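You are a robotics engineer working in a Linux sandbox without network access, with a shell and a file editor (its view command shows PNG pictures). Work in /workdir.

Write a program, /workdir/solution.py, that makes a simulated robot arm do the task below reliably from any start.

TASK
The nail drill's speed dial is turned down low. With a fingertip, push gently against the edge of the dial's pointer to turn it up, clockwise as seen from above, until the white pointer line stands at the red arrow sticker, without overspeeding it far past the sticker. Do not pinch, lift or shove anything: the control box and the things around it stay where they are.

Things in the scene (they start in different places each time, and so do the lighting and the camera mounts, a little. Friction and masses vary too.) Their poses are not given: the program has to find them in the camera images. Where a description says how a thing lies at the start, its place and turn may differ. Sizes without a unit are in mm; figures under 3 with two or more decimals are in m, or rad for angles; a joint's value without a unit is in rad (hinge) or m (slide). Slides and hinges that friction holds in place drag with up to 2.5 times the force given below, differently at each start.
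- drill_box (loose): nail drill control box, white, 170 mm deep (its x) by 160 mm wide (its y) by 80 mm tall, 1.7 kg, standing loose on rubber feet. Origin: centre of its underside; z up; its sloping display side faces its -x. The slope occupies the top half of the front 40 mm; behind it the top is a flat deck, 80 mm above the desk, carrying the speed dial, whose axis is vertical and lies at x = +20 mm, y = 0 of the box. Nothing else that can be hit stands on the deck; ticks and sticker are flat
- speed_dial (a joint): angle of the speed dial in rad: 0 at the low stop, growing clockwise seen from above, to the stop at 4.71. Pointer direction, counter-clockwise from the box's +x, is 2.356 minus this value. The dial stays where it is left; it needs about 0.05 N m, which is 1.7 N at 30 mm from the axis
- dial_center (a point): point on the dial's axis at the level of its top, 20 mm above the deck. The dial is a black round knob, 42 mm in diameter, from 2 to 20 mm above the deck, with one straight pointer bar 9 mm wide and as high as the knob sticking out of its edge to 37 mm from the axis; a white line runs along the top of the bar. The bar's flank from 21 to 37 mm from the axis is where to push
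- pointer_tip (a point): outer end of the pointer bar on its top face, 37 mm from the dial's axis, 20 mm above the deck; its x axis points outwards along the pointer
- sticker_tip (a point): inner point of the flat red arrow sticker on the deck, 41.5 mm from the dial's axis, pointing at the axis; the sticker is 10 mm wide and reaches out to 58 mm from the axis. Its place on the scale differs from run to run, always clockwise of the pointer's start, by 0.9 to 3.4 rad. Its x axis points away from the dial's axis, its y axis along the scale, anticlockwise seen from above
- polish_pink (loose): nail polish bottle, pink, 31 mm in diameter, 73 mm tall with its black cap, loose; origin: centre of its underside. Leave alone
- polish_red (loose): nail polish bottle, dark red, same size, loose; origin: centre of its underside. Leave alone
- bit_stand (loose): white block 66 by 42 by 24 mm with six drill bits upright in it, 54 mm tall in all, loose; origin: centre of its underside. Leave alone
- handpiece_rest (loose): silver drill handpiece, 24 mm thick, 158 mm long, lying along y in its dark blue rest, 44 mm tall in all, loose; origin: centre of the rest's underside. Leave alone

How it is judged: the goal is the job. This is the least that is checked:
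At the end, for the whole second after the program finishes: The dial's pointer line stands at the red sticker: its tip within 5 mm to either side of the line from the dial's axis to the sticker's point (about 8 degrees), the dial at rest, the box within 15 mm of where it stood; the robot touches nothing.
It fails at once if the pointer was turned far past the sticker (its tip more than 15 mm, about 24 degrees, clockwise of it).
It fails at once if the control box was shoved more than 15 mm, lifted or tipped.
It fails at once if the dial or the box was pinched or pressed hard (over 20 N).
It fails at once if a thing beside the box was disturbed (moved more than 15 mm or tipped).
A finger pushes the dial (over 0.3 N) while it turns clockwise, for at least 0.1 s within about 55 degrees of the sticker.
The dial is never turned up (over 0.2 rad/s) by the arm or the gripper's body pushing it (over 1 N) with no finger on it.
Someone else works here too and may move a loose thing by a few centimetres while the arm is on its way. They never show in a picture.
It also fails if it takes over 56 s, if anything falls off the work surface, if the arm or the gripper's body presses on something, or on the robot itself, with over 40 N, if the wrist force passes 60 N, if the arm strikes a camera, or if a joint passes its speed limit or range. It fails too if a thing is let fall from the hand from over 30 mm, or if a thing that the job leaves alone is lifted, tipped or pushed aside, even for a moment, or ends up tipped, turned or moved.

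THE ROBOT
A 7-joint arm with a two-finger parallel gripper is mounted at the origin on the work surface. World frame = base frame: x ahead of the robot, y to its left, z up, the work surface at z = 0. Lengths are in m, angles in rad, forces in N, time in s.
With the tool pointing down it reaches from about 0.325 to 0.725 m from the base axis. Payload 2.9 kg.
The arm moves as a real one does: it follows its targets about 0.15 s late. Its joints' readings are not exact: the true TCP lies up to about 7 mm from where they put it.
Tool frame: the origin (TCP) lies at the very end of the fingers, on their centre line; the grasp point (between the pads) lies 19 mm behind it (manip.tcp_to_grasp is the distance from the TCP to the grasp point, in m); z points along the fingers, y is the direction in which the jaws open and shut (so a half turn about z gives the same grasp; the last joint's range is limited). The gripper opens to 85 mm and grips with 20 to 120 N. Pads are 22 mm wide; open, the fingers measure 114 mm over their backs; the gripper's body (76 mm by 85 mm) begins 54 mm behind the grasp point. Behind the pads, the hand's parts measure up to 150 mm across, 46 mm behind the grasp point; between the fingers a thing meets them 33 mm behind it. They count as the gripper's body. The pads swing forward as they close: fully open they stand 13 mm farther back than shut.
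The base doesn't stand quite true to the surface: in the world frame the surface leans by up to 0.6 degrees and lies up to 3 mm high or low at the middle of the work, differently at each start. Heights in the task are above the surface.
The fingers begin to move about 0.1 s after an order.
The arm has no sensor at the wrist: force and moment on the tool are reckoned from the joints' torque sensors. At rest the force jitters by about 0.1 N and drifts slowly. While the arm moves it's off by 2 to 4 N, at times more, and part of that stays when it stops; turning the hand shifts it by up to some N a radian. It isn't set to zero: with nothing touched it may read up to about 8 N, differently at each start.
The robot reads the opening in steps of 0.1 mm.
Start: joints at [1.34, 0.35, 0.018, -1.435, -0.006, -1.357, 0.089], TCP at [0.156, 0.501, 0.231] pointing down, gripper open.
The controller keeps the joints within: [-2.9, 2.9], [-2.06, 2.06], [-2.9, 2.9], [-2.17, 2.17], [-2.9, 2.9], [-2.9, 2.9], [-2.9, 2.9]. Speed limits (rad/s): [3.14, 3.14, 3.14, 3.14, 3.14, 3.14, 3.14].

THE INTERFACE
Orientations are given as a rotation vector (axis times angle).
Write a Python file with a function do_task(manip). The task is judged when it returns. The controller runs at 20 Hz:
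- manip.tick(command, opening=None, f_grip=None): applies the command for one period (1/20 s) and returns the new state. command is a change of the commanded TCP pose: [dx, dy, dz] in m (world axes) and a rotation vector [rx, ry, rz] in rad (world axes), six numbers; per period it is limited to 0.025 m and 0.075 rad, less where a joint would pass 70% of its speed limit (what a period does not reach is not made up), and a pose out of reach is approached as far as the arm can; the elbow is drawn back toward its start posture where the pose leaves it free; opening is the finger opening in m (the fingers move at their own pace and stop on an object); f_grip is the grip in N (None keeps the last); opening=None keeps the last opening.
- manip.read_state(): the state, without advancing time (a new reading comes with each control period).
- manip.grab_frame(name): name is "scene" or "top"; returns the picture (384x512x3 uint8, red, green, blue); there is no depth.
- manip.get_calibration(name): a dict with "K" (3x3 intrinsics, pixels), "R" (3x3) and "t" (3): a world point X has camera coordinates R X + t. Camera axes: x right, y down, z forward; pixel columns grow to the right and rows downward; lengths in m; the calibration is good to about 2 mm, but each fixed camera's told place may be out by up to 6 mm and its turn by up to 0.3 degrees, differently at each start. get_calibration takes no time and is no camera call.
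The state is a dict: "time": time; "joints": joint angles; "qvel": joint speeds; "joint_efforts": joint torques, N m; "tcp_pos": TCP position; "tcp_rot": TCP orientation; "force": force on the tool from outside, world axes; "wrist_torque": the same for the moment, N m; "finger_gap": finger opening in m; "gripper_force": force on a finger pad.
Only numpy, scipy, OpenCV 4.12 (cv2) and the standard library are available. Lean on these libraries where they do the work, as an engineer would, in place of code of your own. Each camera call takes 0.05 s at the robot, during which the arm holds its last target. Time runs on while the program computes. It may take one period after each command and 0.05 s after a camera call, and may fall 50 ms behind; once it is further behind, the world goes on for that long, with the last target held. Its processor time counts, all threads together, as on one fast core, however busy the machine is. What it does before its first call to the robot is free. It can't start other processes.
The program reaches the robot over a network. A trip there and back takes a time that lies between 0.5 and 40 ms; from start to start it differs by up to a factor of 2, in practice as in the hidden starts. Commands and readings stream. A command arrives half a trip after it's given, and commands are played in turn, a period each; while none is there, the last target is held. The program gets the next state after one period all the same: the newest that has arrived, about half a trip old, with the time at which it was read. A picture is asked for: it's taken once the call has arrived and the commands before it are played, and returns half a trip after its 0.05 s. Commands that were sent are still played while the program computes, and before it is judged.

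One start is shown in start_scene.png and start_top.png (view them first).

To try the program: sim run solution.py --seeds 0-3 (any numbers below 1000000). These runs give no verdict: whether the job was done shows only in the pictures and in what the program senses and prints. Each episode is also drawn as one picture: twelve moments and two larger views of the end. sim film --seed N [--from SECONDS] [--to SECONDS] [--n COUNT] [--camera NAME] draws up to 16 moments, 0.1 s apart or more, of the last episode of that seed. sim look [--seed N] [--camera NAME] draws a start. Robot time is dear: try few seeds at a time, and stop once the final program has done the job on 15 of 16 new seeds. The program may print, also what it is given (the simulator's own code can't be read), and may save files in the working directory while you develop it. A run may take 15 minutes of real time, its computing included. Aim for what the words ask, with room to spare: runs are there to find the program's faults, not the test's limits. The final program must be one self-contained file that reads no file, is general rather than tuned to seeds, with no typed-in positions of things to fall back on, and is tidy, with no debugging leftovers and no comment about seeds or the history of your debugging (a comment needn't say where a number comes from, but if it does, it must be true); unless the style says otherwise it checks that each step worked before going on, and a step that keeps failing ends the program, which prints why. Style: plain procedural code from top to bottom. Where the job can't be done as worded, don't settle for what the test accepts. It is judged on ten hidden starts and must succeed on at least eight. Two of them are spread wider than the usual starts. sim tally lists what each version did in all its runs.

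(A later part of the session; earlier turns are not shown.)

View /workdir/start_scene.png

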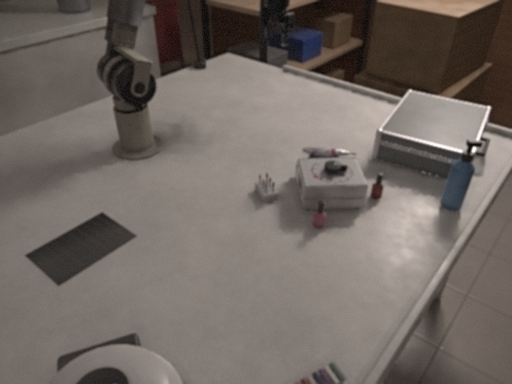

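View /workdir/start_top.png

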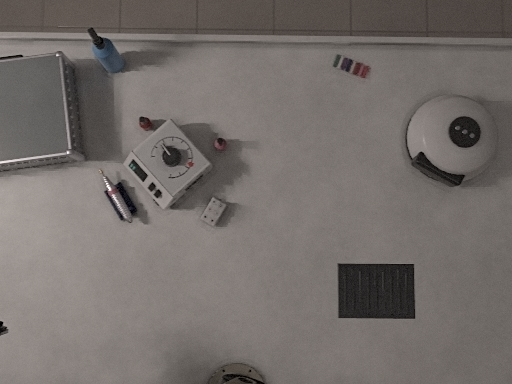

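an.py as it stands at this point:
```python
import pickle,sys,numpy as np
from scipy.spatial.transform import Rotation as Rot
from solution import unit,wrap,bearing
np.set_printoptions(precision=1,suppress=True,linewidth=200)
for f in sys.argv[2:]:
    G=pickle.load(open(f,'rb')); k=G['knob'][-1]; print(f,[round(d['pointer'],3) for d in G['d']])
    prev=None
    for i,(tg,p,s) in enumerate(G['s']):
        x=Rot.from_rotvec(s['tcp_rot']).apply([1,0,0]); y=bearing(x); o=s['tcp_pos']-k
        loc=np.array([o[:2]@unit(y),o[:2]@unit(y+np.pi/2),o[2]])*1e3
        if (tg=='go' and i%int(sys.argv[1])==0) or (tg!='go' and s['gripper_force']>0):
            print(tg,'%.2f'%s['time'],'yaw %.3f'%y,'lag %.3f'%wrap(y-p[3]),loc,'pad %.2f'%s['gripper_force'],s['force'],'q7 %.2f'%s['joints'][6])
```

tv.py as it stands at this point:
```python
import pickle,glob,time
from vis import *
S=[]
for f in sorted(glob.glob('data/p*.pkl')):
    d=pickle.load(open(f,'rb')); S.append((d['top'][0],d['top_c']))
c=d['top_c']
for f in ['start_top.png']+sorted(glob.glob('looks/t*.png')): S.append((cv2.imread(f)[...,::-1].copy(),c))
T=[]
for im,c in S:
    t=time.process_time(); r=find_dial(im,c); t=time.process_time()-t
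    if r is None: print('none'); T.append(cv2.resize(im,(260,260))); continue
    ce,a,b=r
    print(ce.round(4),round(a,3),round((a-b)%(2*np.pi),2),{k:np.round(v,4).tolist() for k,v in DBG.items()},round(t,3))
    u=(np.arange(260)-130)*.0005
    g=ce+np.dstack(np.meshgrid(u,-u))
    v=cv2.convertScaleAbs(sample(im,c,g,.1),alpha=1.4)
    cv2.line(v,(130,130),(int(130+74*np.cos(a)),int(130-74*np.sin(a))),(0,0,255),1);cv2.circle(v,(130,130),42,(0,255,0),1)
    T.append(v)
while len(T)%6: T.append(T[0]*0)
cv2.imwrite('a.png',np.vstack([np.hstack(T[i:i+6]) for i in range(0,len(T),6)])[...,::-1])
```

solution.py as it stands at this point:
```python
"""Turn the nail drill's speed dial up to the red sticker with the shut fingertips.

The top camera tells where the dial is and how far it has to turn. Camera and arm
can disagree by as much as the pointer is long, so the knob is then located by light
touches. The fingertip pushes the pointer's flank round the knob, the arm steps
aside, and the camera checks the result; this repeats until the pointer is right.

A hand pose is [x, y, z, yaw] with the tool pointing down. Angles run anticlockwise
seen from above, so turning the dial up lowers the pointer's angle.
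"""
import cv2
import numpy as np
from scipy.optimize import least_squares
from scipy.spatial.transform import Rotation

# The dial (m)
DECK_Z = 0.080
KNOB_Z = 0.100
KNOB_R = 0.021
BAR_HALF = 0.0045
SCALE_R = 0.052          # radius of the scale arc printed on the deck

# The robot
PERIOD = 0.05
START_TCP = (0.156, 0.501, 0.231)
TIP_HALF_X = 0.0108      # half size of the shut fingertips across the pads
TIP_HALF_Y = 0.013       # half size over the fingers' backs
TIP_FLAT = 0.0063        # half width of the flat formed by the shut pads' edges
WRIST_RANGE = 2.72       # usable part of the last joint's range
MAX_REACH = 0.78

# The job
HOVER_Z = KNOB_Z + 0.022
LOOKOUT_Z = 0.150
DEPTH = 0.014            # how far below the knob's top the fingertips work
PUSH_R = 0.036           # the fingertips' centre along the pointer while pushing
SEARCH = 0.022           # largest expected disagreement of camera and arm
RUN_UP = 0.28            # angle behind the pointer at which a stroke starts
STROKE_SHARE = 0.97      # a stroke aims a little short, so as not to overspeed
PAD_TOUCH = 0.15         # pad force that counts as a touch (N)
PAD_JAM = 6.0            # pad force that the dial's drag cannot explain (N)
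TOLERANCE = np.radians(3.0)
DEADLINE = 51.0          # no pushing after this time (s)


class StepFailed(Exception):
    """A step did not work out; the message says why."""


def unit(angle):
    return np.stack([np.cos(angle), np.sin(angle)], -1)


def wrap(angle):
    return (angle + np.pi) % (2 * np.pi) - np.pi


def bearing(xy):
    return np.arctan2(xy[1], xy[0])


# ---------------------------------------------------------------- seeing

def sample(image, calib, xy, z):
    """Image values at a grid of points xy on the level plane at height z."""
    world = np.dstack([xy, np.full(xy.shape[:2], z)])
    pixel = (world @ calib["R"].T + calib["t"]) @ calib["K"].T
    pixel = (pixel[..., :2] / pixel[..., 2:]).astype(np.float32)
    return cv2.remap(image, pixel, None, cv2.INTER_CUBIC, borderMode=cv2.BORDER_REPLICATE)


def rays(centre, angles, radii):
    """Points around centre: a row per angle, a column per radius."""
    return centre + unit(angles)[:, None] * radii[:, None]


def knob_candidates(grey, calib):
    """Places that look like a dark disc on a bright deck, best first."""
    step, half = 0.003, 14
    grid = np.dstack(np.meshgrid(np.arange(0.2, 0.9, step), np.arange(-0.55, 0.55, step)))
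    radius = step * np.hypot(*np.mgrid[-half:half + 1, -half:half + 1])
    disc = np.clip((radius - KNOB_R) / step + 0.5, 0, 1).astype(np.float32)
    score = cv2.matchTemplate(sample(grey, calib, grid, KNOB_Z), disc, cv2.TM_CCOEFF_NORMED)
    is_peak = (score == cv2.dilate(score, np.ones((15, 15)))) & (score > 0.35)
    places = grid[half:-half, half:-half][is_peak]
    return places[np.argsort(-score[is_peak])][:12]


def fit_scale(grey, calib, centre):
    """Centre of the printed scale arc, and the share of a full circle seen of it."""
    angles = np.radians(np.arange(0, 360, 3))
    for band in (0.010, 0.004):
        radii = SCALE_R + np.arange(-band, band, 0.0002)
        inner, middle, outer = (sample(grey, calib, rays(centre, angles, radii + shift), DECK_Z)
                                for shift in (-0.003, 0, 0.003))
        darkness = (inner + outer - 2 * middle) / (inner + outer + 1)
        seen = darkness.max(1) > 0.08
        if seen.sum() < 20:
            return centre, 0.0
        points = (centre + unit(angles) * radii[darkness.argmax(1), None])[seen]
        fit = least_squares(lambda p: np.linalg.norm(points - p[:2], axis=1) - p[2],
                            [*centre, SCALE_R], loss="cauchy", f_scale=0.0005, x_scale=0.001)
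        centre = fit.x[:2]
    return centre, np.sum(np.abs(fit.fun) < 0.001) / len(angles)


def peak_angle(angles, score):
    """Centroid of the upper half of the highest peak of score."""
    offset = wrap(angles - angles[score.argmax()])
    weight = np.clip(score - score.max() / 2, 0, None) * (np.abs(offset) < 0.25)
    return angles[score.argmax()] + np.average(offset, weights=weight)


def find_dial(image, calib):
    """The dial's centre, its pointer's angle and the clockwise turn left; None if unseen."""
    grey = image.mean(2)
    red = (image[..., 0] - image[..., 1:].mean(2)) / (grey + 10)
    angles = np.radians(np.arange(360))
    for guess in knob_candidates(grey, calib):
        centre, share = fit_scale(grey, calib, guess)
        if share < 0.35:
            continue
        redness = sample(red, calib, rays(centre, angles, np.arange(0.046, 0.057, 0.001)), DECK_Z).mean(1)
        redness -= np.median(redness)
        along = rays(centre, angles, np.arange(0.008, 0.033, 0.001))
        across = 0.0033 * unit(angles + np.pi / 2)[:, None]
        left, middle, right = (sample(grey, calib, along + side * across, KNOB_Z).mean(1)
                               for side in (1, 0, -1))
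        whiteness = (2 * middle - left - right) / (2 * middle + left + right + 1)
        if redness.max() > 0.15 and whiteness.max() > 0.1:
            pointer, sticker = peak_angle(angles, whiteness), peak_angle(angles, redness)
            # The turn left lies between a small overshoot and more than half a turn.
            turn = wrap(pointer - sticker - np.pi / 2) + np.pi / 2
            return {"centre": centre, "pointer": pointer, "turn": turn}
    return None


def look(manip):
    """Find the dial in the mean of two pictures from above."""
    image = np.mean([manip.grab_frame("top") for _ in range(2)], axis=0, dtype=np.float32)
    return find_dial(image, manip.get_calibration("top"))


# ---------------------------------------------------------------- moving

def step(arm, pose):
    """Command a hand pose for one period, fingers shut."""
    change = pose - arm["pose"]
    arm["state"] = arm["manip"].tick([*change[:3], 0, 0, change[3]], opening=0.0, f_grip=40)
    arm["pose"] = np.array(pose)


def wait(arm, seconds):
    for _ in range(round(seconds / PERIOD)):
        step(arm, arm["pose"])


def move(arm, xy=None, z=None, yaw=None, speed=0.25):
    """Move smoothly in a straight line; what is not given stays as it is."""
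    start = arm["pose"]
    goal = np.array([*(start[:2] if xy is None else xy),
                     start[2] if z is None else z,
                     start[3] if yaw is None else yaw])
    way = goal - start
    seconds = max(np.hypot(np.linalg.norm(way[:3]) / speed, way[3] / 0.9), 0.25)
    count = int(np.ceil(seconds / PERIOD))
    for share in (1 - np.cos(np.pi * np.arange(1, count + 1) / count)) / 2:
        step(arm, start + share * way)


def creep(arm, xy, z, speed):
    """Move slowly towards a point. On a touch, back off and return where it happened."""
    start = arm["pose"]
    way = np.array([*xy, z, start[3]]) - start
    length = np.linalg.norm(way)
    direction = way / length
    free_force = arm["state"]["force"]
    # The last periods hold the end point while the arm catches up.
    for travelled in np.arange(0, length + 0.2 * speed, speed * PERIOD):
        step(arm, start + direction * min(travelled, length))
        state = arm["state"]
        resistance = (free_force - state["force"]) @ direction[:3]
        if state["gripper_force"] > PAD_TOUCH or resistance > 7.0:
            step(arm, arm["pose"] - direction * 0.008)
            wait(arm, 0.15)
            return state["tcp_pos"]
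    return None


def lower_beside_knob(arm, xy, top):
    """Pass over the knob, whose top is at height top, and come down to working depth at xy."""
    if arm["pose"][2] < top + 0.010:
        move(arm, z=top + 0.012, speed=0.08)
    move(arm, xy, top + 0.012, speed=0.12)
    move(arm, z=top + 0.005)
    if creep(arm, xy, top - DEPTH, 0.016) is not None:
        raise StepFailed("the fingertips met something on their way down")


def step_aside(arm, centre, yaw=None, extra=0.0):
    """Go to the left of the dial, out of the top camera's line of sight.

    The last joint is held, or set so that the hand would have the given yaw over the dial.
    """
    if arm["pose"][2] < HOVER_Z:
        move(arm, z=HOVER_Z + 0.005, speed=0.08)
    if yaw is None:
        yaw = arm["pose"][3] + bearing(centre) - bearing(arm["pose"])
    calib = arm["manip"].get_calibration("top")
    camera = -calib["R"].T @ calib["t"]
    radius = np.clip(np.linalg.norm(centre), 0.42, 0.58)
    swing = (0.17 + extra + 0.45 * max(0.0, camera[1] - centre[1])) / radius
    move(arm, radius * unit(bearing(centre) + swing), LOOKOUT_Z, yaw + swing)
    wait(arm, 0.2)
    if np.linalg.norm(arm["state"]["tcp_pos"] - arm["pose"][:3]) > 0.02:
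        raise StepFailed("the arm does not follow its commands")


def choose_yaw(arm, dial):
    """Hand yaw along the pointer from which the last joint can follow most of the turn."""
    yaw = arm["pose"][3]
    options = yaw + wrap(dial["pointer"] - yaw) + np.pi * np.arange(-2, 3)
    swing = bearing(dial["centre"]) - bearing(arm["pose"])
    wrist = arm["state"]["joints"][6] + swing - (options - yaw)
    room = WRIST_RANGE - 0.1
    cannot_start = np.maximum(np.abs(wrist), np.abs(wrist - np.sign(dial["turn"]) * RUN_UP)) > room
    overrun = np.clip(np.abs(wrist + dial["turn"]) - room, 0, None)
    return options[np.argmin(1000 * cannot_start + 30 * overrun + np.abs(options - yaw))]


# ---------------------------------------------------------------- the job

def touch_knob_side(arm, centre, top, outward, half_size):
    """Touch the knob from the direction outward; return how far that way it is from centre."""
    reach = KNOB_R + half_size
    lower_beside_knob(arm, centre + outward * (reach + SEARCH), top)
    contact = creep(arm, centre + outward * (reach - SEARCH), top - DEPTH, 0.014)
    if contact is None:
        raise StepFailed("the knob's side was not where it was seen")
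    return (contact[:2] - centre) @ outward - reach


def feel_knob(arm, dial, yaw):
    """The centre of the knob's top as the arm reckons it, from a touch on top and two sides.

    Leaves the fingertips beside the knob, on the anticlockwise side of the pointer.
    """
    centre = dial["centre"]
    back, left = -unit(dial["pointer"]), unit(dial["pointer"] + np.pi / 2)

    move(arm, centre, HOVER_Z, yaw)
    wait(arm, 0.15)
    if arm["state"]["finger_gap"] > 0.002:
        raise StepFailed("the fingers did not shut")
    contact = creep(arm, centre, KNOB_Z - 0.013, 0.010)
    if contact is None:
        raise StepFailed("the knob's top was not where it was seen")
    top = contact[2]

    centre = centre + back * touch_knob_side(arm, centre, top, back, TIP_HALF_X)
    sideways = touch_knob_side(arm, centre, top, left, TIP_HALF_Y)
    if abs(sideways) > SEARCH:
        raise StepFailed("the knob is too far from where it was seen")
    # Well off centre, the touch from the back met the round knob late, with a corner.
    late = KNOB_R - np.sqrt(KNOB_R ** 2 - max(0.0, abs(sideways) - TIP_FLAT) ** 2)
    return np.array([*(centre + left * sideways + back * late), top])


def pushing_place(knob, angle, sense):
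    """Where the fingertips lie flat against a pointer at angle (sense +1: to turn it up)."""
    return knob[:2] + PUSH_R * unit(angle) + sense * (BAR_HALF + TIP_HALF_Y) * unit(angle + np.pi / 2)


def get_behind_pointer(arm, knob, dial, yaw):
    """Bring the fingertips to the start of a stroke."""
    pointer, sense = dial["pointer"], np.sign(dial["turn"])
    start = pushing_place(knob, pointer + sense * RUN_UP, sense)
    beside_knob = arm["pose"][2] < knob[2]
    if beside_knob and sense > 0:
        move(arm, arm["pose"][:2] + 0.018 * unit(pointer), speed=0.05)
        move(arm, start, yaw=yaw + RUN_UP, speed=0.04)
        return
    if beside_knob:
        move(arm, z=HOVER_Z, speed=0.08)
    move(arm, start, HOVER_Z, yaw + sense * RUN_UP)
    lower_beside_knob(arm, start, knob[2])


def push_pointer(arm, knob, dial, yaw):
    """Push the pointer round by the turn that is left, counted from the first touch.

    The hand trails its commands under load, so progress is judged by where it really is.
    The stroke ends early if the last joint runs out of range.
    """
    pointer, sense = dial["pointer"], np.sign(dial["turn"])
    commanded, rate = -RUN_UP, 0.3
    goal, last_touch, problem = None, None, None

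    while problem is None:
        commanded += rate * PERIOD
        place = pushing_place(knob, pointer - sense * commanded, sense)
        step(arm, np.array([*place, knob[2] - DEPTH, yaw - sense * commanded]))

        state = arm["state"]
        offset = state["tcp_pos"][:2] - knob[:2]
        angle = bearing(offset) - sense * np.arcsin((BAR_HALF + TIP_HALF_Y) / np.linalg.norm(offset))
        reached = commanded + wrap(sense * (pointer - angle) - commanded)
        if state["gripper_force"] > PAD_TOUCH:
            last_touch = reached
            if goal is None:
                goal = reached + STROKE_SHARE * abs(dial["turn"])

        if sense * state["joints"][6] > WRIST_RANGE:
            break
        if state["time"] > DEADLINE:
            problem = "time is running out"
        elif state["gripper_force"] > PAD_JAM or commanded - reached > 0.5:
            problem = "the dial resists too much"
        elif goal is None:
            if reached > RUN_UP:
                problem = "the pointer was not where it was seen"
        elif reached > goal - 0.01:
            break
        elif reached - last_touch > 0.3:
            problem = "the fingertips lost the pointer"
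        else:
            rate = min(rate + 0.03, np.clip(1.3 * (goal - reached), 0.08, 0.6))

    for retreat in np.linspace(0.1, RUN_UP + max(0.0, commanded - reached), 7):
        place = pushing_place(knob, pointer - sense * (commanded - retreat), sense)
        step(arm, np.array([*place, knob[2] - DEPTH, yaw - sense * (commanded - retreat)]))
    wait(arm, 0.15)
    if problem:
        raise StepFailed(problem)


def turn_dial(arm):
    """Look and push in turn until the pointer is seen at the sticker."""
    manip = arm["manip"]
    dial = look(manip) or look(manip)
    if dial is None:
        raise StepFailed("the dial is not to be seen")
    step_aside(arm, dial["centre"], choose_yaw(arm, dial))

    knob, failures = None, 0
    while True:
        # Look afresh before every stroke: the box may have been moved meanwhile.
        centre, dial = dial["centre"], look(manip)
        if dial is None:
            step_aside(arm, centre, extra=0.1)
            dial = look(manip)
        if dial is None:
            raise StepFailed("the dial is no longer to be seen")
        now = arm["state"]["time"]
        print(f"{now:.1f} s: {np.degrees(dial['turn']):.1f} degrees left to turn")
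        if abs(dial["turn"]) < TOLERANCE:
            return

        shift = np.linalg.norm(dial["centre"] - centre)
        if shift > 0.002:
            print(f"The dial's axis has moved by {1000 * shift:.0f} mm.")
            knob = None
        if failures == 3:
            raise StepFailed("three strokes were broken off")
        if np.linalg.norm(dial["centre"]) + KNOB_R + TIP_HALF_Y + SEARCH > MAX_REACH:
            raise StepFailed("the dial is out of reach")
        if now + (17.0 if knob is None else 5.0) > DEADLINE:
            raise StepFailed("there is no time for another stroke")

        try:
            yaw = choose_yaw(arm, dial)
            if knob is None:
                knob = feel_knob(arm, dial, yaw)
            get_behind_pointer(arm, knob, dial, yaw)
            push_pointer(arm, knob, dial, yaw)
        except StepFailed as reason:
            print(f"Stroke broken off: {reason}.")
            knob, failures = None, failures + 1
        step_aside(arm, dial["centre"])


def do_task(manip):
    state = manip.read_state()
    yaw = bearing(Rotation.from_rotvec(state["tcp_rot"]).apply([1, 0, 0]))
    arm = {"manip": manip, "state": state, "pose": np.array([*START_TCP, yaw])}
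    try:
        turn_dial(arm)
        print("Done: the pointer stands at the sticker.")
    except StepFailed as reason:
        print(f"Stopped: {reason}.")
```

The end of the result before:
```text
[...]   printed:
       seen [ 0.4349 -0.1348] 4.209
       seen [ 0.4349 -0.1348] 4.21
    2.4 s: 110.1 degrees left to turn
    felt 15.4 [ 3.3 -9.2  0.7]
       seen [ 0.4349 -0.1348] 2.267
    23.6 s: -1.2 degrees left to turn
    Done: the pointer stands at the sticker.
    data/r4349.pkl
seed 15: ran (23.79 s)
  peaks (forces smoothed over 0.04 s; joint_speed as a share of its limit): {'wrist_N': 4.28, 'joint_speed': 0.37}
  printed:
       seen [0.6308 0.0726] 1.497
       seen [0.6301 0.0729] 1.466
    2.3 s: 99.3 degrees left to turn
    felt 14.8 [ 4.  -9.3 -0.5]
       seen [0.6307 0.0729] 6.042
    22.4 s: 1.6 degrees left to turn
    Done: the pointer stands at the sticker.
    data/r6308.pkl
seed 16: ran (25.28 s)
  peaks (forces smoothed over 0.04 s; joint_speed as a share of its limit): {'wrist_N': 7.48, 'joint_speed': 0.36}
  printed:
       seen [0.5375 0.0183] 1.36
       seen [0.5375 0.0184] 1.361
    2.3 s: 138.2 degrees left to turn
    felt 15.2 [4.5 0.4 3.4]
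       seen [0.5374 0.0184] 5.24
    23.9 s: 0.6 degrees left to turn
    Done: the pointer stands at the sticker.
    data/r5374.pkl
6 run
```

```bash
cd /workdir; python3 an.py 2 data/r6784.pkl | awk '$2>28 && $2<36'; cat > df.py <<'E'
import pickle,glob,numpy as np,cv2,sys
from solution import sample
T=[]
for f in sorted(glob.glob('data/r*.pkl')):
    G=pickle.load(open(f,'rb')); ce=G['d'][0]['centre']; u=(np.arange(200)-100)*.0022; g=ce+np.dstack(np.meshgrid(u,-u))
    ims=[sample(G['f'][i][0],G['f'][i][1],g,.08) for i in (0,-1)]
    u=(np.arange(200)-100)*.0007; g=ce+np.dstack(np.meshgrid(u,-u))
    T.append(np.hstack([ims[0],cv2.absdiff(*ims)*2,sample(*G['f'][-1],g,.09)]))
if len(T)%2:T.append(T[0]*0)
cv2.imwrite('a.png',cv2.convertScaleAbs(np.vstack([np.hstack(T[i:i+2]) for i in range(0,len(T),2)]),alpha=1.3)[...,::-1])
E
python3 df.py
```

View /workdir/a.png

```text
push_pointer 31.04 yaw 0.526 lag -0.019 [-33.9 -18.5 -14.8] pad 0.59 [1.5 3.6 0. ] q7 -0.44
push_pointer 31.09 yaw 0.511 lag -0.018 [-33.8 -19.  -14.6] pad 0.30 [2.3 4.5 0.5] q7 -0.43
push_pointer 31.14 yaw 0.494 lag -0.017 [-34.  -19.6 -14.3] pad 0.39 [2.3 4.5 0.6] q7 -0.42
push_pointer 31.19 yaw 0.469 lag -0.022 [-34.1 -20.5 -14.1] pad 0.51 [3.2 4.3 0.3] q7 -0.39
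push_pointer 31.24 yaw 0.449 lag -0.021 [-34.3 -21.2 -13.9] pad 0.45 [2.9 4.5 0.3] q7 -0.38
push_pointer 31.29 yaw 0.430 lag -0.018 [-34.6 -21.9 -13.8] pad 0.38 [3.  4.1 0.3] q7 -0.36
push_pointer 31.34 yaw 0.409 lag -0.014 [-34.9 -22.7 -13.7] pad 0.35 [2.7 4.  1. ] q7 -0.34
push_pointer 31.39 yaw 0.387 lag -0.011 [-35.2 -23.5 -13.7] pad 0.33 [2.6 4.3 1.4] q7 -0.32
push_pointer 31.44 yaw 0.364 lag -0.007 [-35.5 -24.3 -13.7] pad 0.31 [2.7 4.4 1. ] q7 -0.30
push_pointer 31.49 yaw 0.338 lag -0.004 [-35.7 -25.3 -13.7] pad 0.29 [2.1 5.  1.3] q7 -0.28
push_pointer 31.54 yaw 0.313 lag 0.000 [-35.7 -25.9 -13.6] pad 0.83 [3.  3.9 0.7] q7 -0.26
push_pointer 31.59 yaw 0.286 lag 0.003 [-35.5 -26.3 -13.6] pad 0.94 [2.9 3.5 0.5] q7 -0.23
push_pointer 31.64 yaw 0.258 lag 0.005 [-35.4 -26.5 -13.6] pad 0.96 [3.5 2.6 1.1] q7 -0.20
push_pointer 31.69 yaw 0.229 lag 0.006 [-35.3 -26.6 -13.6] pad 1.00 [3.7 2.6 1.8] q7 -0.18
push_pointer 31.74 yaw 0.200 lag 0.007 [-35.2 -26.8 -13.6] pad 1.03 [3.7 2.6 1.3] q7 -0.15
push_pointer 31.79 yaw 0.170 lag 0.007 [-35.1 -26.9 -13.6] pad 1.06 [4.1 2.3 1.1] q7 -0.12
push_pointer 31.84 yaw 0.140 lag 0.008 [-35.  -27.1 -13.6] pad 1.10 [3.2 2.6 2. ] q7 -0.09
push_pointer 31.89 yaw 0.110 lag 0.008 [-34.9 -27.2 -13.6] pad 1.13 [2.9 2.4 2.6] q7 -0.06
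push_pointer 31.94 yaw 0.080 lag 0.008 [-34.9 -27.3 -13.6] pad 1.18 [2.5 2.1 2.6] q7 -0.04
push_pointer 31.99 yaw 0.051 lag 0.008 [-34.8 -27.4 -13.6] pad 1.21 [2.8 2.2 2.4] q7 -0.01
push_pointer 32.04 yaw 0.021 lag 0.008 [-34.8 -27.5 -13.6] pad 1.20 [2.9 1.5 2.2] q7 0.02
push_pointer 32.09 yaw -0.009 lag 0.006 [-34.7 -27.5 -13.6] pad 1.20 [2.6 1.7 2.5] q7 0.05
push_pointer 32.14 yaw -0.039 lag 0.002 [-34.7 -27.5 -13.5] pad 1.18 [2.7 2.2 2.2] q7 0.08
push_pointer 32.19 yaw -0.068 lag -0.003 [-34.8 -27.5 -13.6] pad 1.17 [2.7 1.9 2.2] q7 0.11
push_pointer 32.24 yaw -0.095 lag -0.008 [-34.8 -27.4 -13.6] pad 1.15 [3.1 1.8 2.5] q7 0.13
push_pointer 32.29 yaw -0.121 lag -0.014 [-34.7 -27.4 -13.6] pad 1.18 [2.9 2.2 2.7] q7 0.16
push_pointer 32.34 yaw -0.144 lag -0.019 [-34.7 -27.4 -13.5] pad 1.20 [2.6 2.8 2.7] q7 0.18
push_pointer 32.39 yaw -0.165 lag -0.022 [-34.7 -27.4 -13.6] pad 1.22 [2. 3. 3.] q7 0.20
push_pointer 32.44 yaw -0.182 lag -0.023 [-34.7 -27.2 -13.6] pad 1.22 [2.  2.7 2.8] q7 0.22
push_pointer 32.49 yaw -0.195 lag -0.022 [-34.8 -27.1 -13.6] pad 1.23 [2.1 2.7 2.9] q7 0.23
push_pointer 32.54 yaw -0.212 lag -0.026 [-34.7 -27.  -13.6] pad 1.25 [2.  3.1 2.9] q7 0.25
push_pointer 32.59 yaw -0.228 lag -0.030 [-34.7 -27.1 -13.6] pad 1.27 [1.7 2.8 2.7] q7 0.27
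push_pointer 32.64 yaw -0.243 lag -0.034 [-34.6 -27.1 -13.6] pad 1.31 [1.4 2.4 3. ] q7 0.28
push_pointer 32.69 yaw -0.257 lag -0.038 [-34.6 -26.9 -13.6] pad 1.49 [0.4 2.3 3.7] q7 0.30
push_pointer 32.74 yaw -0.269 lag -0.041 [-34.7 -26.2 -13.6] pad 1.67 [-0.9  2.3  4.1] q7 0.31
push_pointer 32.79 yaw -0.279 lag -0.044 [-35.  -25.2 -13.7] pad 1.78 [-1.3  1.8  3.9] q7 0.32
push_pointer 32.84 yaw -0.288 lag -0.048 [-35.1 -24.  -13.7] pad 1.73 [-1.3  2.6  3.2] q7 0.33
push_pointer 32.89 yaw -0.295 lag -0.051 [-35.1 -22.9 -13.8] pad 1.60 [-1.3  2.8  3.6] q7 0.34
push_pointer 32.94 yaw -0.301 lag -0.157 [-35.1 -22.  -13.9] pad 1.48 [-1.2  2.7  3.8] q7 0.35
push_pointer 32.99 yaw -0.294 lag -0.196 [-35.3 -21.  -13.9] pad 1.44 [-1.3  2.6  3.4] q7 0.34
push_pointer 33.04 yaw -0.270 lag -0.217 [-35.5 -19.3 -13.9] pad 1.24 [-0.6  3.6  3.3] q7 0.32
push_pointer 33.09 yaw -0.235 lag -0.229 [-35.2 -18.2 -14. ] pad 0.54 [0.9 5.2 2.7] q7 0.29
push_pointer 33.14 yaw -0.195 lag -0.235 [-34.5 -17.3 -14. ] pad 0.00 [1.8 6.5 1.9] q7 0.25
```

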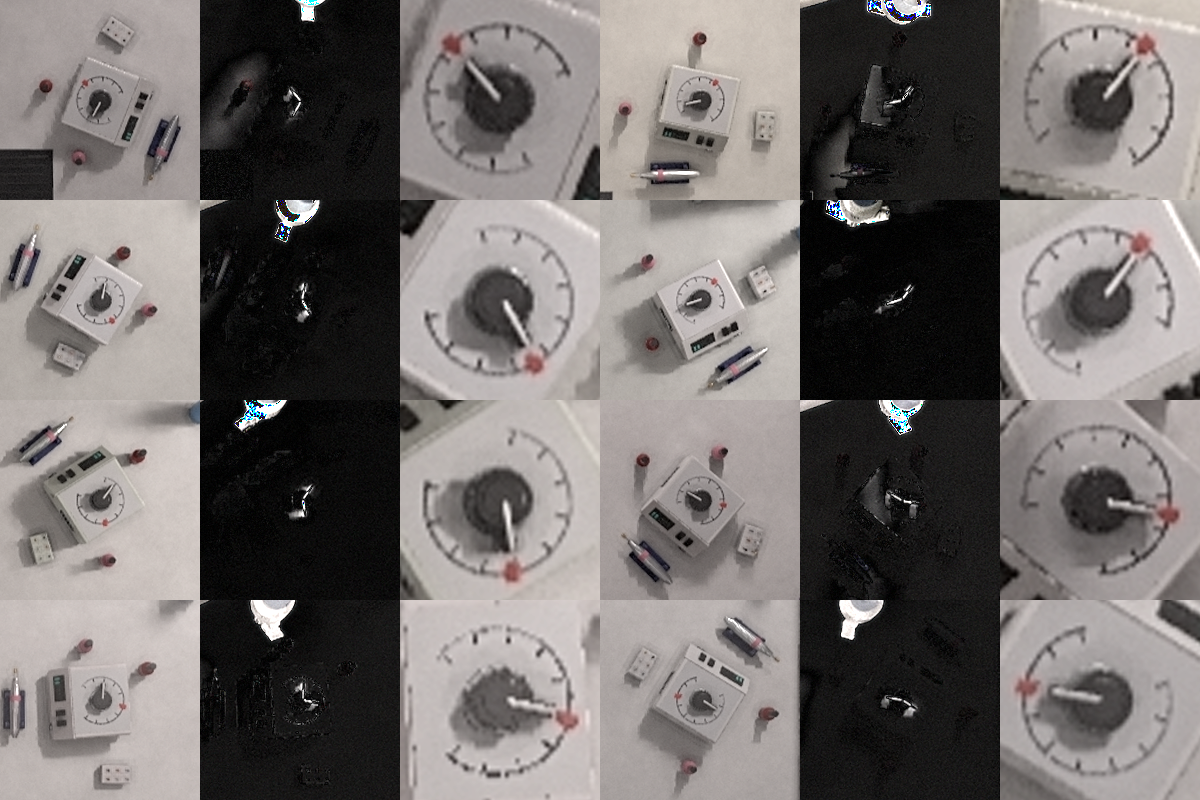

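```bash
cd /workdir; cat > v2.py <<'E'
import pickle,glob,numpy as np,cv2,sys
from solution import *
G=pickle.load(open('data/r6308.pkl','rb')); ce=G['d'][0]['centre'];u=(np.arange(400)-200)*.0004; g=ce+np.dstack(np.meshgrid(u,-u))
cv2.imwrite('a.png',np.vstack([np.hstack([sample(*f,g,.09) for f in G['f']]),np.hstack([f[0][:,50:450] for f in G['f']])])[...,::-1])
E
python3 v2.py
```

View /workdir/a.png

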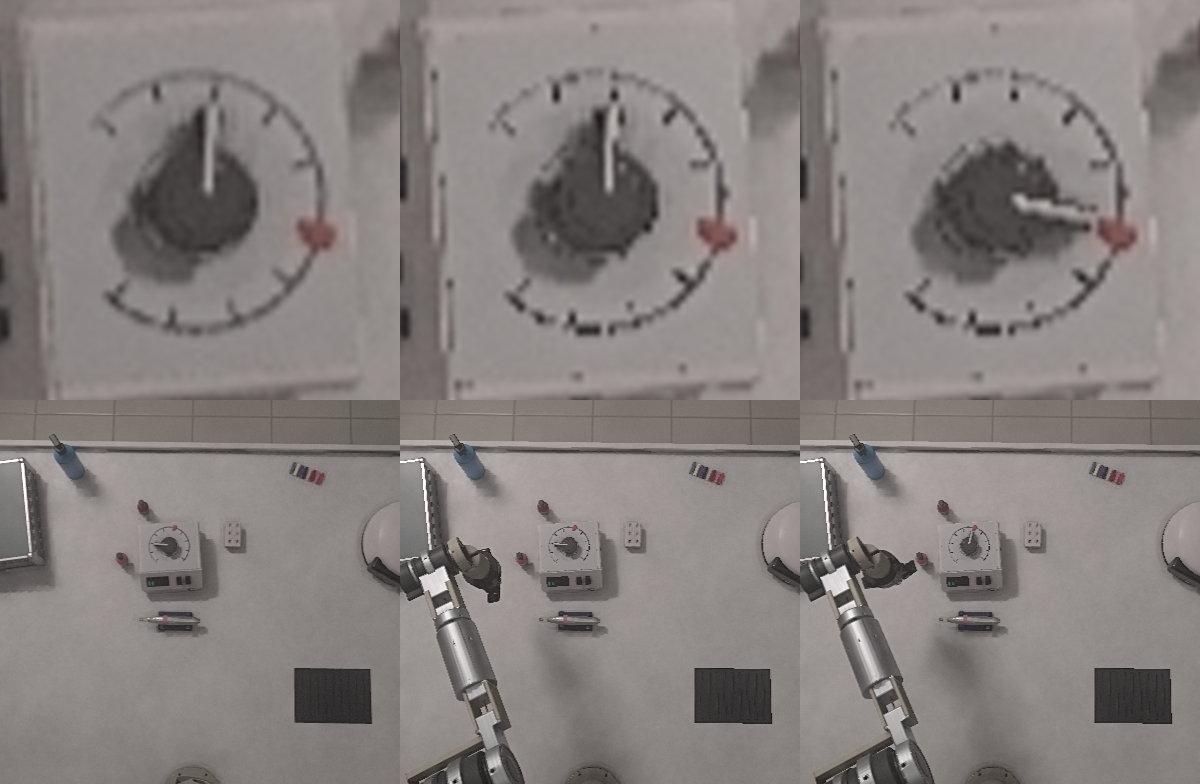

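```bash
cd /workdir; python3 - <<'E'
s=open('solution.py').read()
def rep(a,b):
    global s
    assert s.count(a)==1,a
    s=s.replace(a,b)
rep('''    """Command a hand pose for one period, fingers shut."""
    change = pose - arm["pose"]
''','''    """Command a hand pose, or as much of the way as one period allows, fingers shut."""
    change = pose - arm["pose"]
    change /= max(1.0, np.linalg.norm(change[:3]) / MAX_SHIFT, abs(change[3]) / MAX_TWIST)
''')
rep('''arm["pose"] = np.array(pose)''','''arm["pose"] = arm["pose"] + change''')
rep('''PERIOD = 0.05
''','''PERIOD = 0.05
MAX_SHIFT = 0.024        # largest command in one period (m)
MAX_TWIST = 0.074        # and its largest rotation (rad)
''')
rep('''            rate = min(rate + 0.03, np.clip(1.3 * (goal - reached), 0.08, 0.6))
''','''            # Slow down early if the hand trails far behind: it will catch up in a rush.
            remaining = goal - max(reached, commanded - 0.1)
            rate = min(rate + 0.03, np.clip(1.5 * remaining, 0.07, 0.6))
''')
rep('''    for retreat in np.linspace(0.1, RUN_UP + max(0.0, commanded - reached), 7):
''','''    for retreat in np.arange(0.07, RUN_UP + max(0.0, commanded - reached), 0.07):
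''')
rep('np.radians(3.0)','np.radians(2.5)')
rep('np.arange(0.008, 0.033, 0.001))','np.arange(0.010, 0.034, 0.001))')
open('solution.py','w').write(s)
E
cat > tv.py <<'E'
import pickle,glob,cv2,numpy as np
src=open('solution.py').read().replace('        if redness.max() > 0.15 and','        M.append((share,redness.max(),whiteness.max(),np.sort(whiteness[np.abs(wrap(angles-angles[whiteness.argmax()]))>.4])[-1]))\n        if redness.max() > 0.15 and')
M=[];exec(src)
S=[]
for f in sorted(glob.glob('data/r*.pkl')): S+=pickle.load(open(f,'rb'))['f']
c=S[0][1]
S+=[(cv2.imread(f)[...,::-1].copy(),c) for f in sorted(glob.glob('looks/t*.png'))]
rng=np.random.default_rng(0)
base=[find_dial(im.astype(np.float32),c) for im,c in S]
print(len(S),len(M),np.min(M,0),np.max(M,0))
for name,fn in dict(dark=lambda i:i*.35+rng.normal(0,2.5,i.shape),bright=lambda i:np.clip(i*1.9,0,255),blur=lambda i:cv2.GaussianBlur(i,(0,0),.8),noise=lambda i:i+rng.normal(0,7,i.shape),warm=lambda i:i*[1.2,1,.75],cold=lambda i:i*[.8,1,1.2],flat=lambda i:i*.5+90).items():
    M.clear();E=[];n=0
    for (im,c),b in zip(S,base):
        d=find_dial(np.clip(fn(im.astype(np.float32)),0,255).astype(np.float32),c)
        if d is None:n+=1
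        else:E.append((np.linalg.norm(d['centre']-b['centre'])*1e3,abs(np.degrees(d['turn']-b['turn']))))
    print(name,'miss',n,np.max(E,0).round(2) if E else None,np.min(M,0).round(2) if M else None)
E
python3 tv.py
```

```text
53 53 [0.56666667 0.30026001 0.28715563 0.01880319] [0.74166667 0.51813042 0.57895893 0.12716076]
dark miss 0 [0.63 1.55] [0.61 0.26 0.28 0.03]
bright miss 0 [0.59 2.28] [0.52 0.34 0.24 0.02]
blur miss 0 [1.03 1.24] [0.42 0.26 0.13 0.  ]
noise miss 1 [0.18 1.33] [0.64 0.3  0.28 0.03]
warm miss 0 [0.05 0.13] [0.57 0.31 0.29 0.02]
cold miss 0 [0.03 0.09] [0.57 0.28 0.29 0.02]
flat miss 53 None [0.43 0.1  0.11 0.01]
```

```bash
cd /workdir; python3 - <<'E'
s=open('solution.py').read()
def rep(a,b):
    global s
    assert s.count(a)==1,a
    s=s.replace(a,b)
rep('for band in (0.010, 0.004):','for band in (0.010, 0.006, 0.003):')
rep('f_scale=0.0005,','f_scale=band / 5,')
rep('darkness.max(1) > 0.08','darkness.max(1) > 0.06')
rep('redness.max() > 0.15 and whiteness.max() > 0.1:','redness.max() > 0.08 and whiteness.max() > 0.08:')
open('solution.py','w').write(s)
E
sed -i 's/> 0.15 and/> 0.08 and/g' tv.py; python3 tv.py
(cat solution.py wrap_tail.py; cat <<'E'
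_fd2=find_dial
def find_dial(im,c):
    d=_fd2(im,c)
    if len(_LOG['d'])<=2:
        a=(round(d['centre'][0],2)*731)%6.28
        d=dict(d,centre=d['centre']+.03*unit(a),pointer=d['pointer']+.12); print('fake offset, dir rel pointer',round(wrap(a-d['pointer']),2))
    return d
E
) > dev2.py; rm data/r*.pkl; sim run dev2.py --seeds 17-20 | grep -v drawn
```

```text
53 53 [0.65       0.30089134 0.28752139 0.02037483] [0.75       0.51766115 0.57783026 0.12922934]
dark miss 0 [0.21 1.42] [0.62 0.26 0.28 0.03]
bright miss 0 [0.21 0.61] [0.55 0.34 0.24 0.02]
blur miss 0 [0.29 1.08] [0.52 0.26 0.13 0.  ]
noise miss 0 [0.3  1.67] [0.66 0.3  0.28 0.02]
warm miss 0 [0.06 0.17] [0.64 0.31 0.29 0.02]
cold miss 0 [0.05 0.17] [0.65 0.28 0.29 0.02]
flat miss 0 [0.25 1.25] [0.57 0.1  0.1  0.01]
seed 17: ran (41.56 s)
  peaks (forces smoothed over 0.04 s; joint_speed as a share of its limit): {'wrist_N': 5.66, 'joint_speed': 0.33}
  printed:
       seen [ 0.6261 -0.1677] 6.072
    fake offset, dir rel pointer 2.18
       seen [ 0.6261 -0.1676] 6.073
    fake offset, dir rel pointer 2.18
    2.9 s: 130.7 degrees left to turn
    Stroke broken off: the knob's top was not where it was seen.
       seen [ 0.6261 -0.1677] 6.076
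    9.7 s: 130.9 degrees left to turn
    The dial's axis has moved by 30 mm.
    felt 24.2 [  7.7 -12.2   1.3]
       seen [ 0.626  -0.1677] 3.846
    33.0 s: 3.1 degrees left to turn
       seen [ 0.626  -0.1677] 3.792
    40.1 s: 0.0 degrees left to turn
    Done: the pointer stands at the sticker.
    data/r6260.pkl
seed 18: ran (37.41 s)
  peaks (forces smoothed over 0.04 s; joint_speed as a share of its limit): {'wrist_N': 6.96, 'joint_speed': 0.45}
  printed:
       seen [0.4535 0.0455] 1.547
    fake offset, dir rel pointer 0.72
       seen [0.4534 0.0456] 1.539
    fake offset, dir rel pointer 0.73
    2.0 s: 144.8 degrees left to turn
    Stroke broken off: the knob's top was not where it was seen.
       seen [0.4534 0.0456] 1.54
    8.4 s: 144.9 degrees left to turn
    The dial's axis has moved by 30 mm.
    felt 20.7 [ 0.6 -6.9  2.2]
       seen [0.4534 0.0455] 5.346
    29.4 s: 2.8 degrees left to turn
       seen [0.4534 0.0456] 5.289
    35.9 s: -0.1 degrees left to turn
    Done: the pointer stands at the sticker.
    data/r4534.pkl
seed 19: ran (38.08 s)
  peaks (forces smoothed over 0.04 s; joint_speed as a share of its limit): {'wrist_N': 4.57, 'joint_speed': 0.4}
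  printed:
       seen [0.5057 0.1325] 4.521
    fake offset, dir rel pointer -2.35
       seen [0.5058 0.1326] 4.521
    fake offset, dir rel pointer -2.35
    1.8 s: 165.9 degrees left to turn
    Stroke broken off: the knob's top was not where it was seen.
       seen [0.5057 0.1327] 4.524
    8.2 s: 166.7 degrees left to turn
    The dial's axis has moved by 30 mm.
    felt 21.4 [ 0.2 -9.6  1.5]
       seen [0.5056 0.1328] 1.669
    30.7 s: 2.6 degrees left to turn
       seen [0.5056 0.1327] 1.603
    36.6 s: -1.1 degrees left to turn
    Done: the pointer stands at the sticker.
    data/r5056.pkl
seed 20: ran (25.52 s)
  peaks (forces smoothed over 0.04 s; joint_speed as a share of its limit): {'wrist_N': 4.55, 'joint_speed': 0.29}
  printed:
       seen [ 0.562 -0.075] 0.425
    fake offset, dir rel pointer 0.62
       seen [ 0.562 -0.075] 0.425
    fake offset, dir rel pointer 0.62
    2.6 s: 123.7 degrees left to turn
    felt 15.2 [ -9.9 -26.4   2. ]
       seen [ 0.562  -0.0749] 4.583
    24.1 s: 2.0 degrees left to turn
    Done: the pointer stands at the sticker.
    data/r5620.pkl
4 run
```

```bash
cd /workdir; sed -n 1,45p solution.py; sim run solution.py --seeds 100-107
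```

```text
"""Turn the nail drill's speed dial up to the red sticker with the shut fingertips.

The top camera tells where the dial is and how far it has to turn. Camera and arm
can disagree by as much as the pointer is long, so the knob is then located by light
touches. The fingertip pushes the pointer's flank round the knob, the arm steps
aside, and the camera checks the result; this repeats until the pointer is right.

A hand pose is [x, y, z, yaw] with the tool pointing down. Angles run anticlockwise
seen from above, so turning the dial up lowers the pointer's angle.
"""
import cv2
import numpy as np
from scipy.optimize import least_squares
from scipy.spatial.transform import Rotation

# The dial (m)
DECK_Z = 0.080
KNOB_Z = 0.100
KNOB_R = 0.021
BAR_HALF = 0.0045
SCALE_R = 0.052          # radius of the scale arc printed on the deck

# The robot
PERIOD = 0.05
MAX_SHIFT = 0.024        # largest command in one period (m)
MAX_TWIST = 0.074        # and its largest rotation (rad)
START_TCP = (0.156, 0.501, 0.231)
TIP_HALF_X = 0.0108      # half size of the shut fingertips across the pads
TIP_HALF_Y = 0.013       # half size over the fingers' backs
TIP_FLAT = 0.0063        # half width of the flat formed by the shut pads' edges
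WRIST_RANGE = 2.72       # usable part of the last joint's range
MAX_REACH = 0.78

# The job
HOVER_Z = KNOB_Z + 0.022
LOOKOUT_Z = 0.150
DEPTH = 0.014            # how far below the knob's top the fingertips work
PUSH_R = 0.036           # the fingertips' centre along the pointer while pushing
SEARCH = 0.022           # largest expected disagreement of camera and arm
RUN_UP = 0.28            # angle behind the pointer at which a stroke starts
STROKE_SHARE = 0.97      # a stroke aims a little short, so as not to overspeed
PAD_TOUCH = 0.15         # pad force that counts as a touch (N)
PAD_JAM = 6.0            # pad force that the dial's drag cannot explain (N)
TOLERANCE = np.radians(2.5)
DEADLINE = 51.0          # no pushing after this time (s)
seed 100: ran (24.84 s)
  peaks (forces smoothed over 0.04 s; joint_speed as a share of its limit): {'wrist_N': 4.72, 'joint_speed': 0.31}
  printed:
    2.4 s: 91.8 degrees left to turn
    23.4 s: 2.0 degrees left to turn
    Done: the pointer stands at the sticker.
seed 101: ran (23.26 s)
  peaks (forces smoothed over 0.04 s; joint_speed as a share of its limit): {'wrist_N': 9.2, 'joint_speed': 0.34}
  printed:
    2.2 s: 84.4 degrees left to turn
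    21.8 s: 1.5 degrees left to turn
    Done: the pointer stands at the sticker.
seed 102: ran (36.46 s)
  peaks (forces smoothed over 0.04 s; joint_speed as a share of its limit): {'wrist_N': 5.16, 'joint_speed': 0.49}
  printed:
    3.1 s: 150.2 degrees left to turn
    25.3 s: 26.8 degrees left to turn
    35.0 s: 0.8 degrees left to turn
    Done: the pointer stands at the sticker.
seed 103: ran (38.56 s)
  peaks (forces smoothed over 0.04 s; joint_speed as a share of its limit): {'wrist_N': 5.68, 'joint_speed': 0.51}
  printed:
    2.9 s: 178.0 degrees left to turn
    27.5 s: 15.1 degrees left to turn
    37.1 s: 2.0 degrees left to turn
    Done: the pointer stands at the sticker.
seed 104: ran (32.77 s)
  peaks (forces smoothed over 0.04 s; joint_speed as a share of its limit): {'wrist_N': 8.68, 'joint_speed': 0.32}
  printed:
    2.6 s: 153.0 degrees left to turn
    24.9 s: 2.9 degrees left to turn
    31.3 s: 0.5 degrees left to turn
    Done: the pointer stands at the sticker.
seed 105: ran (23.5 s)
  peaks (forces smoothed over 0.04 s; joint_speed as a share of its limit): {'wrist_N': 5.99, 'joint_speed': 0.3}
  printed:
    1.7 s: 147.9 degrees left to turn
    22.1 s: 1.9 degrees left to turn
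    Done: the pointer stands at the sticker.
seed 106: ran (25.49 s)
  peaks (forces smoothed over 0.04 s; joint_speed as a share of its limit): {'wrist_N': 9.47, 'joint_speed': 0.4}
  printed:
    2.7 s: 126.4 degrees left to turn
    24.0 s: 2.3 degrees left to turn
    Done: the pointer stands at the sticker.
seed 107: ran (27.65 s)
  peaks (forces smoothed over 0.04 s; joint_speed as a share of its limit): {'wrist_N': 3.76, 'joint_speed': 0.47}
  printed:
    3.0 s: 106.2 degrees left to turn
    26.2 s: -1.1 degrees left to turn
    Done: the pointer stands at the sticker.
seed 100 drawn, picture: /workdir/pics/film_33_100.png
seed 101 drawn, picture: /workdir/pics/film_33_101.png
seed 102 drawn, picture: /workdir/pics/film_33_102.png
seed 103 drawn, picture: /workdir/pics/film_33_103.png
seed 104 drawn, picture: /workdir/pics/film_33_104.png
seed 105 drawn, picture: /workdir/pics/film_33_105.png
seed 106 drawn, picture: /workdir/pics/film_33_106.png
seed 107 drawn, picture: /workdir/pics/film_33_107.png
8 run
```

```bash
cd /workdir; sim run solution.py --seeds 108-115 | grep -v drawn; sim tally; python3 - <<'E'
import cv2,glob,numpy as np
T=[]
for s in range(100,116):
    im=cv2.imread(glob.glob(f'pics/film_*_{s}.png')[0]); t=im[675:,:600][90:350,130:430]
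    t=cv2.resize(t,None,fx=1.5,fy=1.5,interpolation=cv2.INTER_CUBIC); cv2.putText(t,str(s),(5,20),0,.7,(0,255,255),2);T.append(t)
cv2.imwrite('a.png',np.vstack([np.hstack(T[i:i+4]) for i in range(0,16,4)]))
E
```

View /workdir/a.png

```text
seed 108: ran (29.12 s)
  peaks (forces smoothed over 0.04 s; joint_speed as a share of its limit): {'wrist_N': 4.9, 'joint_speed': 0.35}
  printed:
    2.2 s: 79.7 degrees left to turn
    21.1 s: -2.6 degrees left to turn
    27.7 s: 0.7 degrees left to turn
    Done: the pointer stands at the sticker.
seed 109: ran (25.85 s)
  peaks (forces smoothed over 0.04 s; joint_speed as a share of its limit): {'wrist_N': 4.8, 'joint_speed': 0.31}
  printed:
    2.0 s: 157.4 degrees left to turn
    24.4 s: 2.5 degrees left to turn
    Done: the pointer stands at the sticker.
seed 110: ran (28.15 s)
  peaks (forces smoothed over 0.04 s; joint_speed as a share of its limit): {'wrist_N': 7.45, 'joint_speed': 0.33}
  printed:
    2.5 s: 103.6 degrees left to turn
    20.9 s: 2.9 degrees left to turn
    26.7 s: -0.3 degrees left to turn
    Done: the pointer stands at the sticker.
seed 111: ran (35.32 s)
  peaks (forces smoothed over 0.04 s; joint_speed as a share of its limit): {'wrist_N': 3.95, 'joint_speed': 0.48}
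  printed:
    3.3 s: 158.1 degrees left to turn
    24.7 s: 7.5 degrees left to turn
    33.9 s: 1.6 degrees left to turn
    Done: the pointer stands at the sticker.
seed 112: ran (23.44 s)
  peaks (forces smoothed over 0.04 s; joint_speed as a share of its limit): {'wrist_N': 3.55, 'joint_speed': 0.5}
  printed:
    2.6 s: 105.0 degrees left to turn
    22.0 s: 1.1 degrees left to turn
    Done: the pointer stands at the sticker.
seed 113: ran (34.44 s)
  peaks (forces smoothed over 0.04 s; joint_speed as a share of its limit): {'wrist_N': 7.04, 'joint_speed': 0.47}
  printed:
    2.0 s: 183.9 degrees left to turn
    24.3 s: 5.0 degrees left to turn
    33.0 s: 0.1 degrees left to turn
    Done: the pointer stands at the sticker.
seed 114: ran (24.47 s)
  peaks (forces smoothed over 0.04 s; joint_speed as a share of its limit): {'wrist_N': 7.6, 'joint_speed': 0.46}
  printed:
    2.7 s: 100.4 degrees left to turn
    23.0 s: -0.7 degrees left to turn
    Done: the pointer stands at the sticker.
seed 115: ran (34.83 s)
  peaks (forces smoothed over 0.04 s; joint_speed as a share of its limit): {'wrist_N': 5.13, 'joint_speed': 0.48}
  printed:
    3.0 s: 165.9 degrees left to turn
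    23.1 s: 48.5 degrees left to turn
    33.4 s: -0.1 degrees left to turn
    Done: the pointer stands at the sticker.
8 run
version 1, probe.py: 4 runs, on seeds 0-3; peak wrist force 0 N, highest fall 0 mm, largest shift of a thing to be left alone 0 mm
version 2, probe2.py: 3 runs, on seeds 0-2; peak wrist force 19 N, highest fall 0 mm, largest shift of a thing to be left alone 0 mm
version 3, probe3.py: 1 runs, on seeds 1; peak wrist force 3 N, highest fall 0 mm, largest shift of a thing to be left alone 0 mm
version 4, dev.py: 4 runs, on seeds 0-3; peak wrist force 10 N, highest fall 0 mm, largest shift of a thing to be left alone 0 mm
version 5, probe4.py: 1 runs, on seeds 3; peak wrist force 9 N, highest fall 0 mm, largest shift of a thing to be left alone 0 mm
version 6, dev.py: 8 runs, on seeds 1-2,11-16; peak wrist force 8 N, highest fall 0 mm, largest shift of a thing to be left alone 0 mm
version 7, dev2.py: 4 runs, on seeds 17-20; peak wrist force 7 N, highest fall 0 mm, largest shift of a thing to be left alone 0 mm
version 8, solution.py as it stands: 16 runs, on seeds 100-115; peak wrist force 10 N, highest fall 0 mm, largest shift of a thing to be left alone 0 mm
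```

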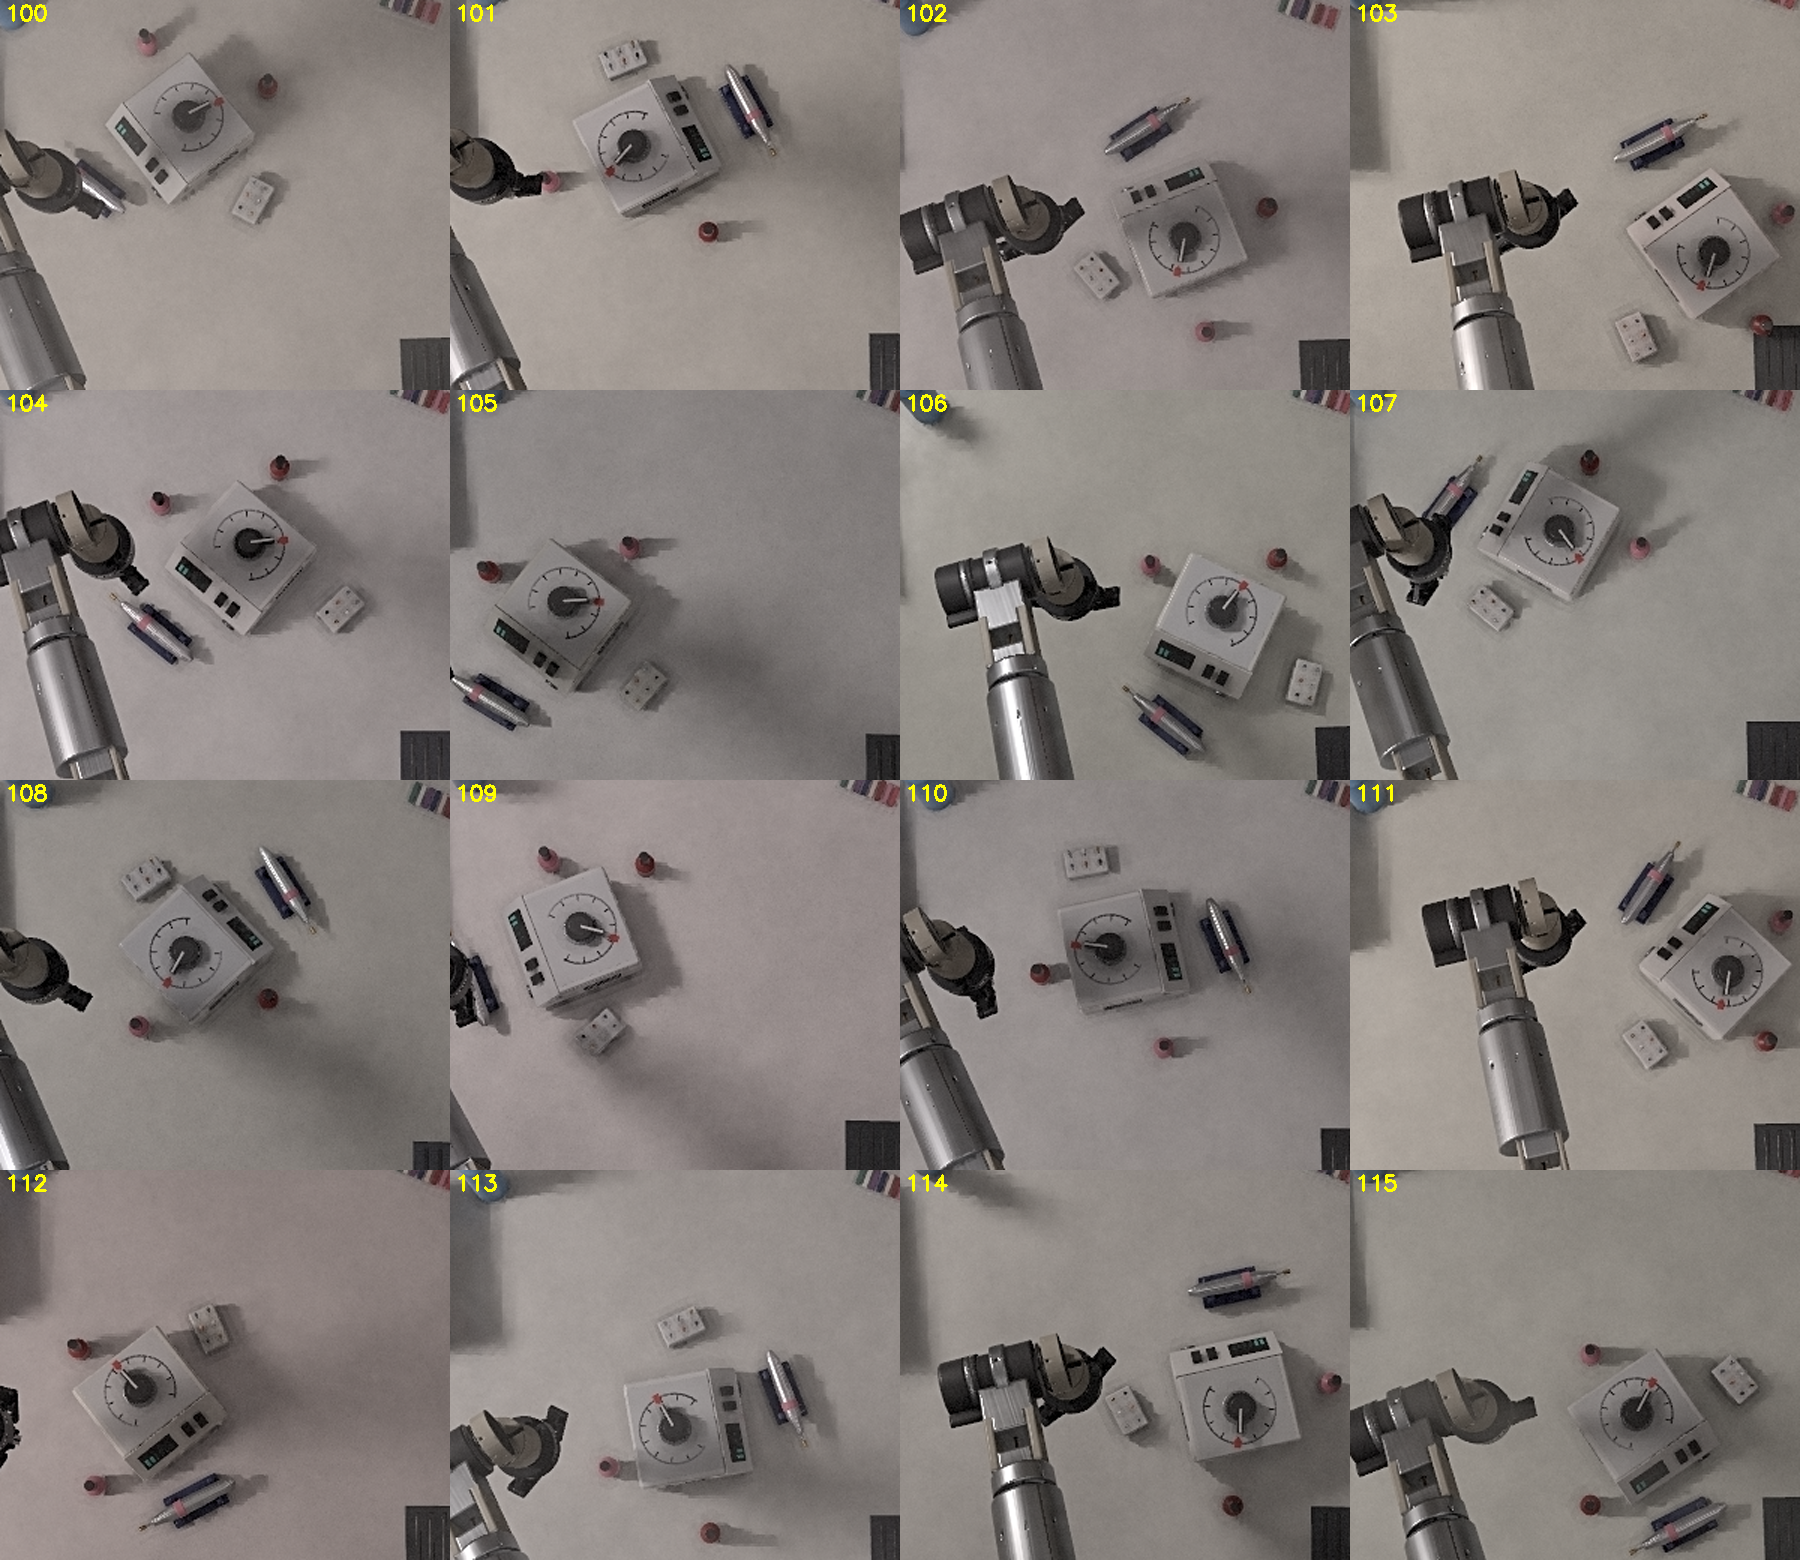

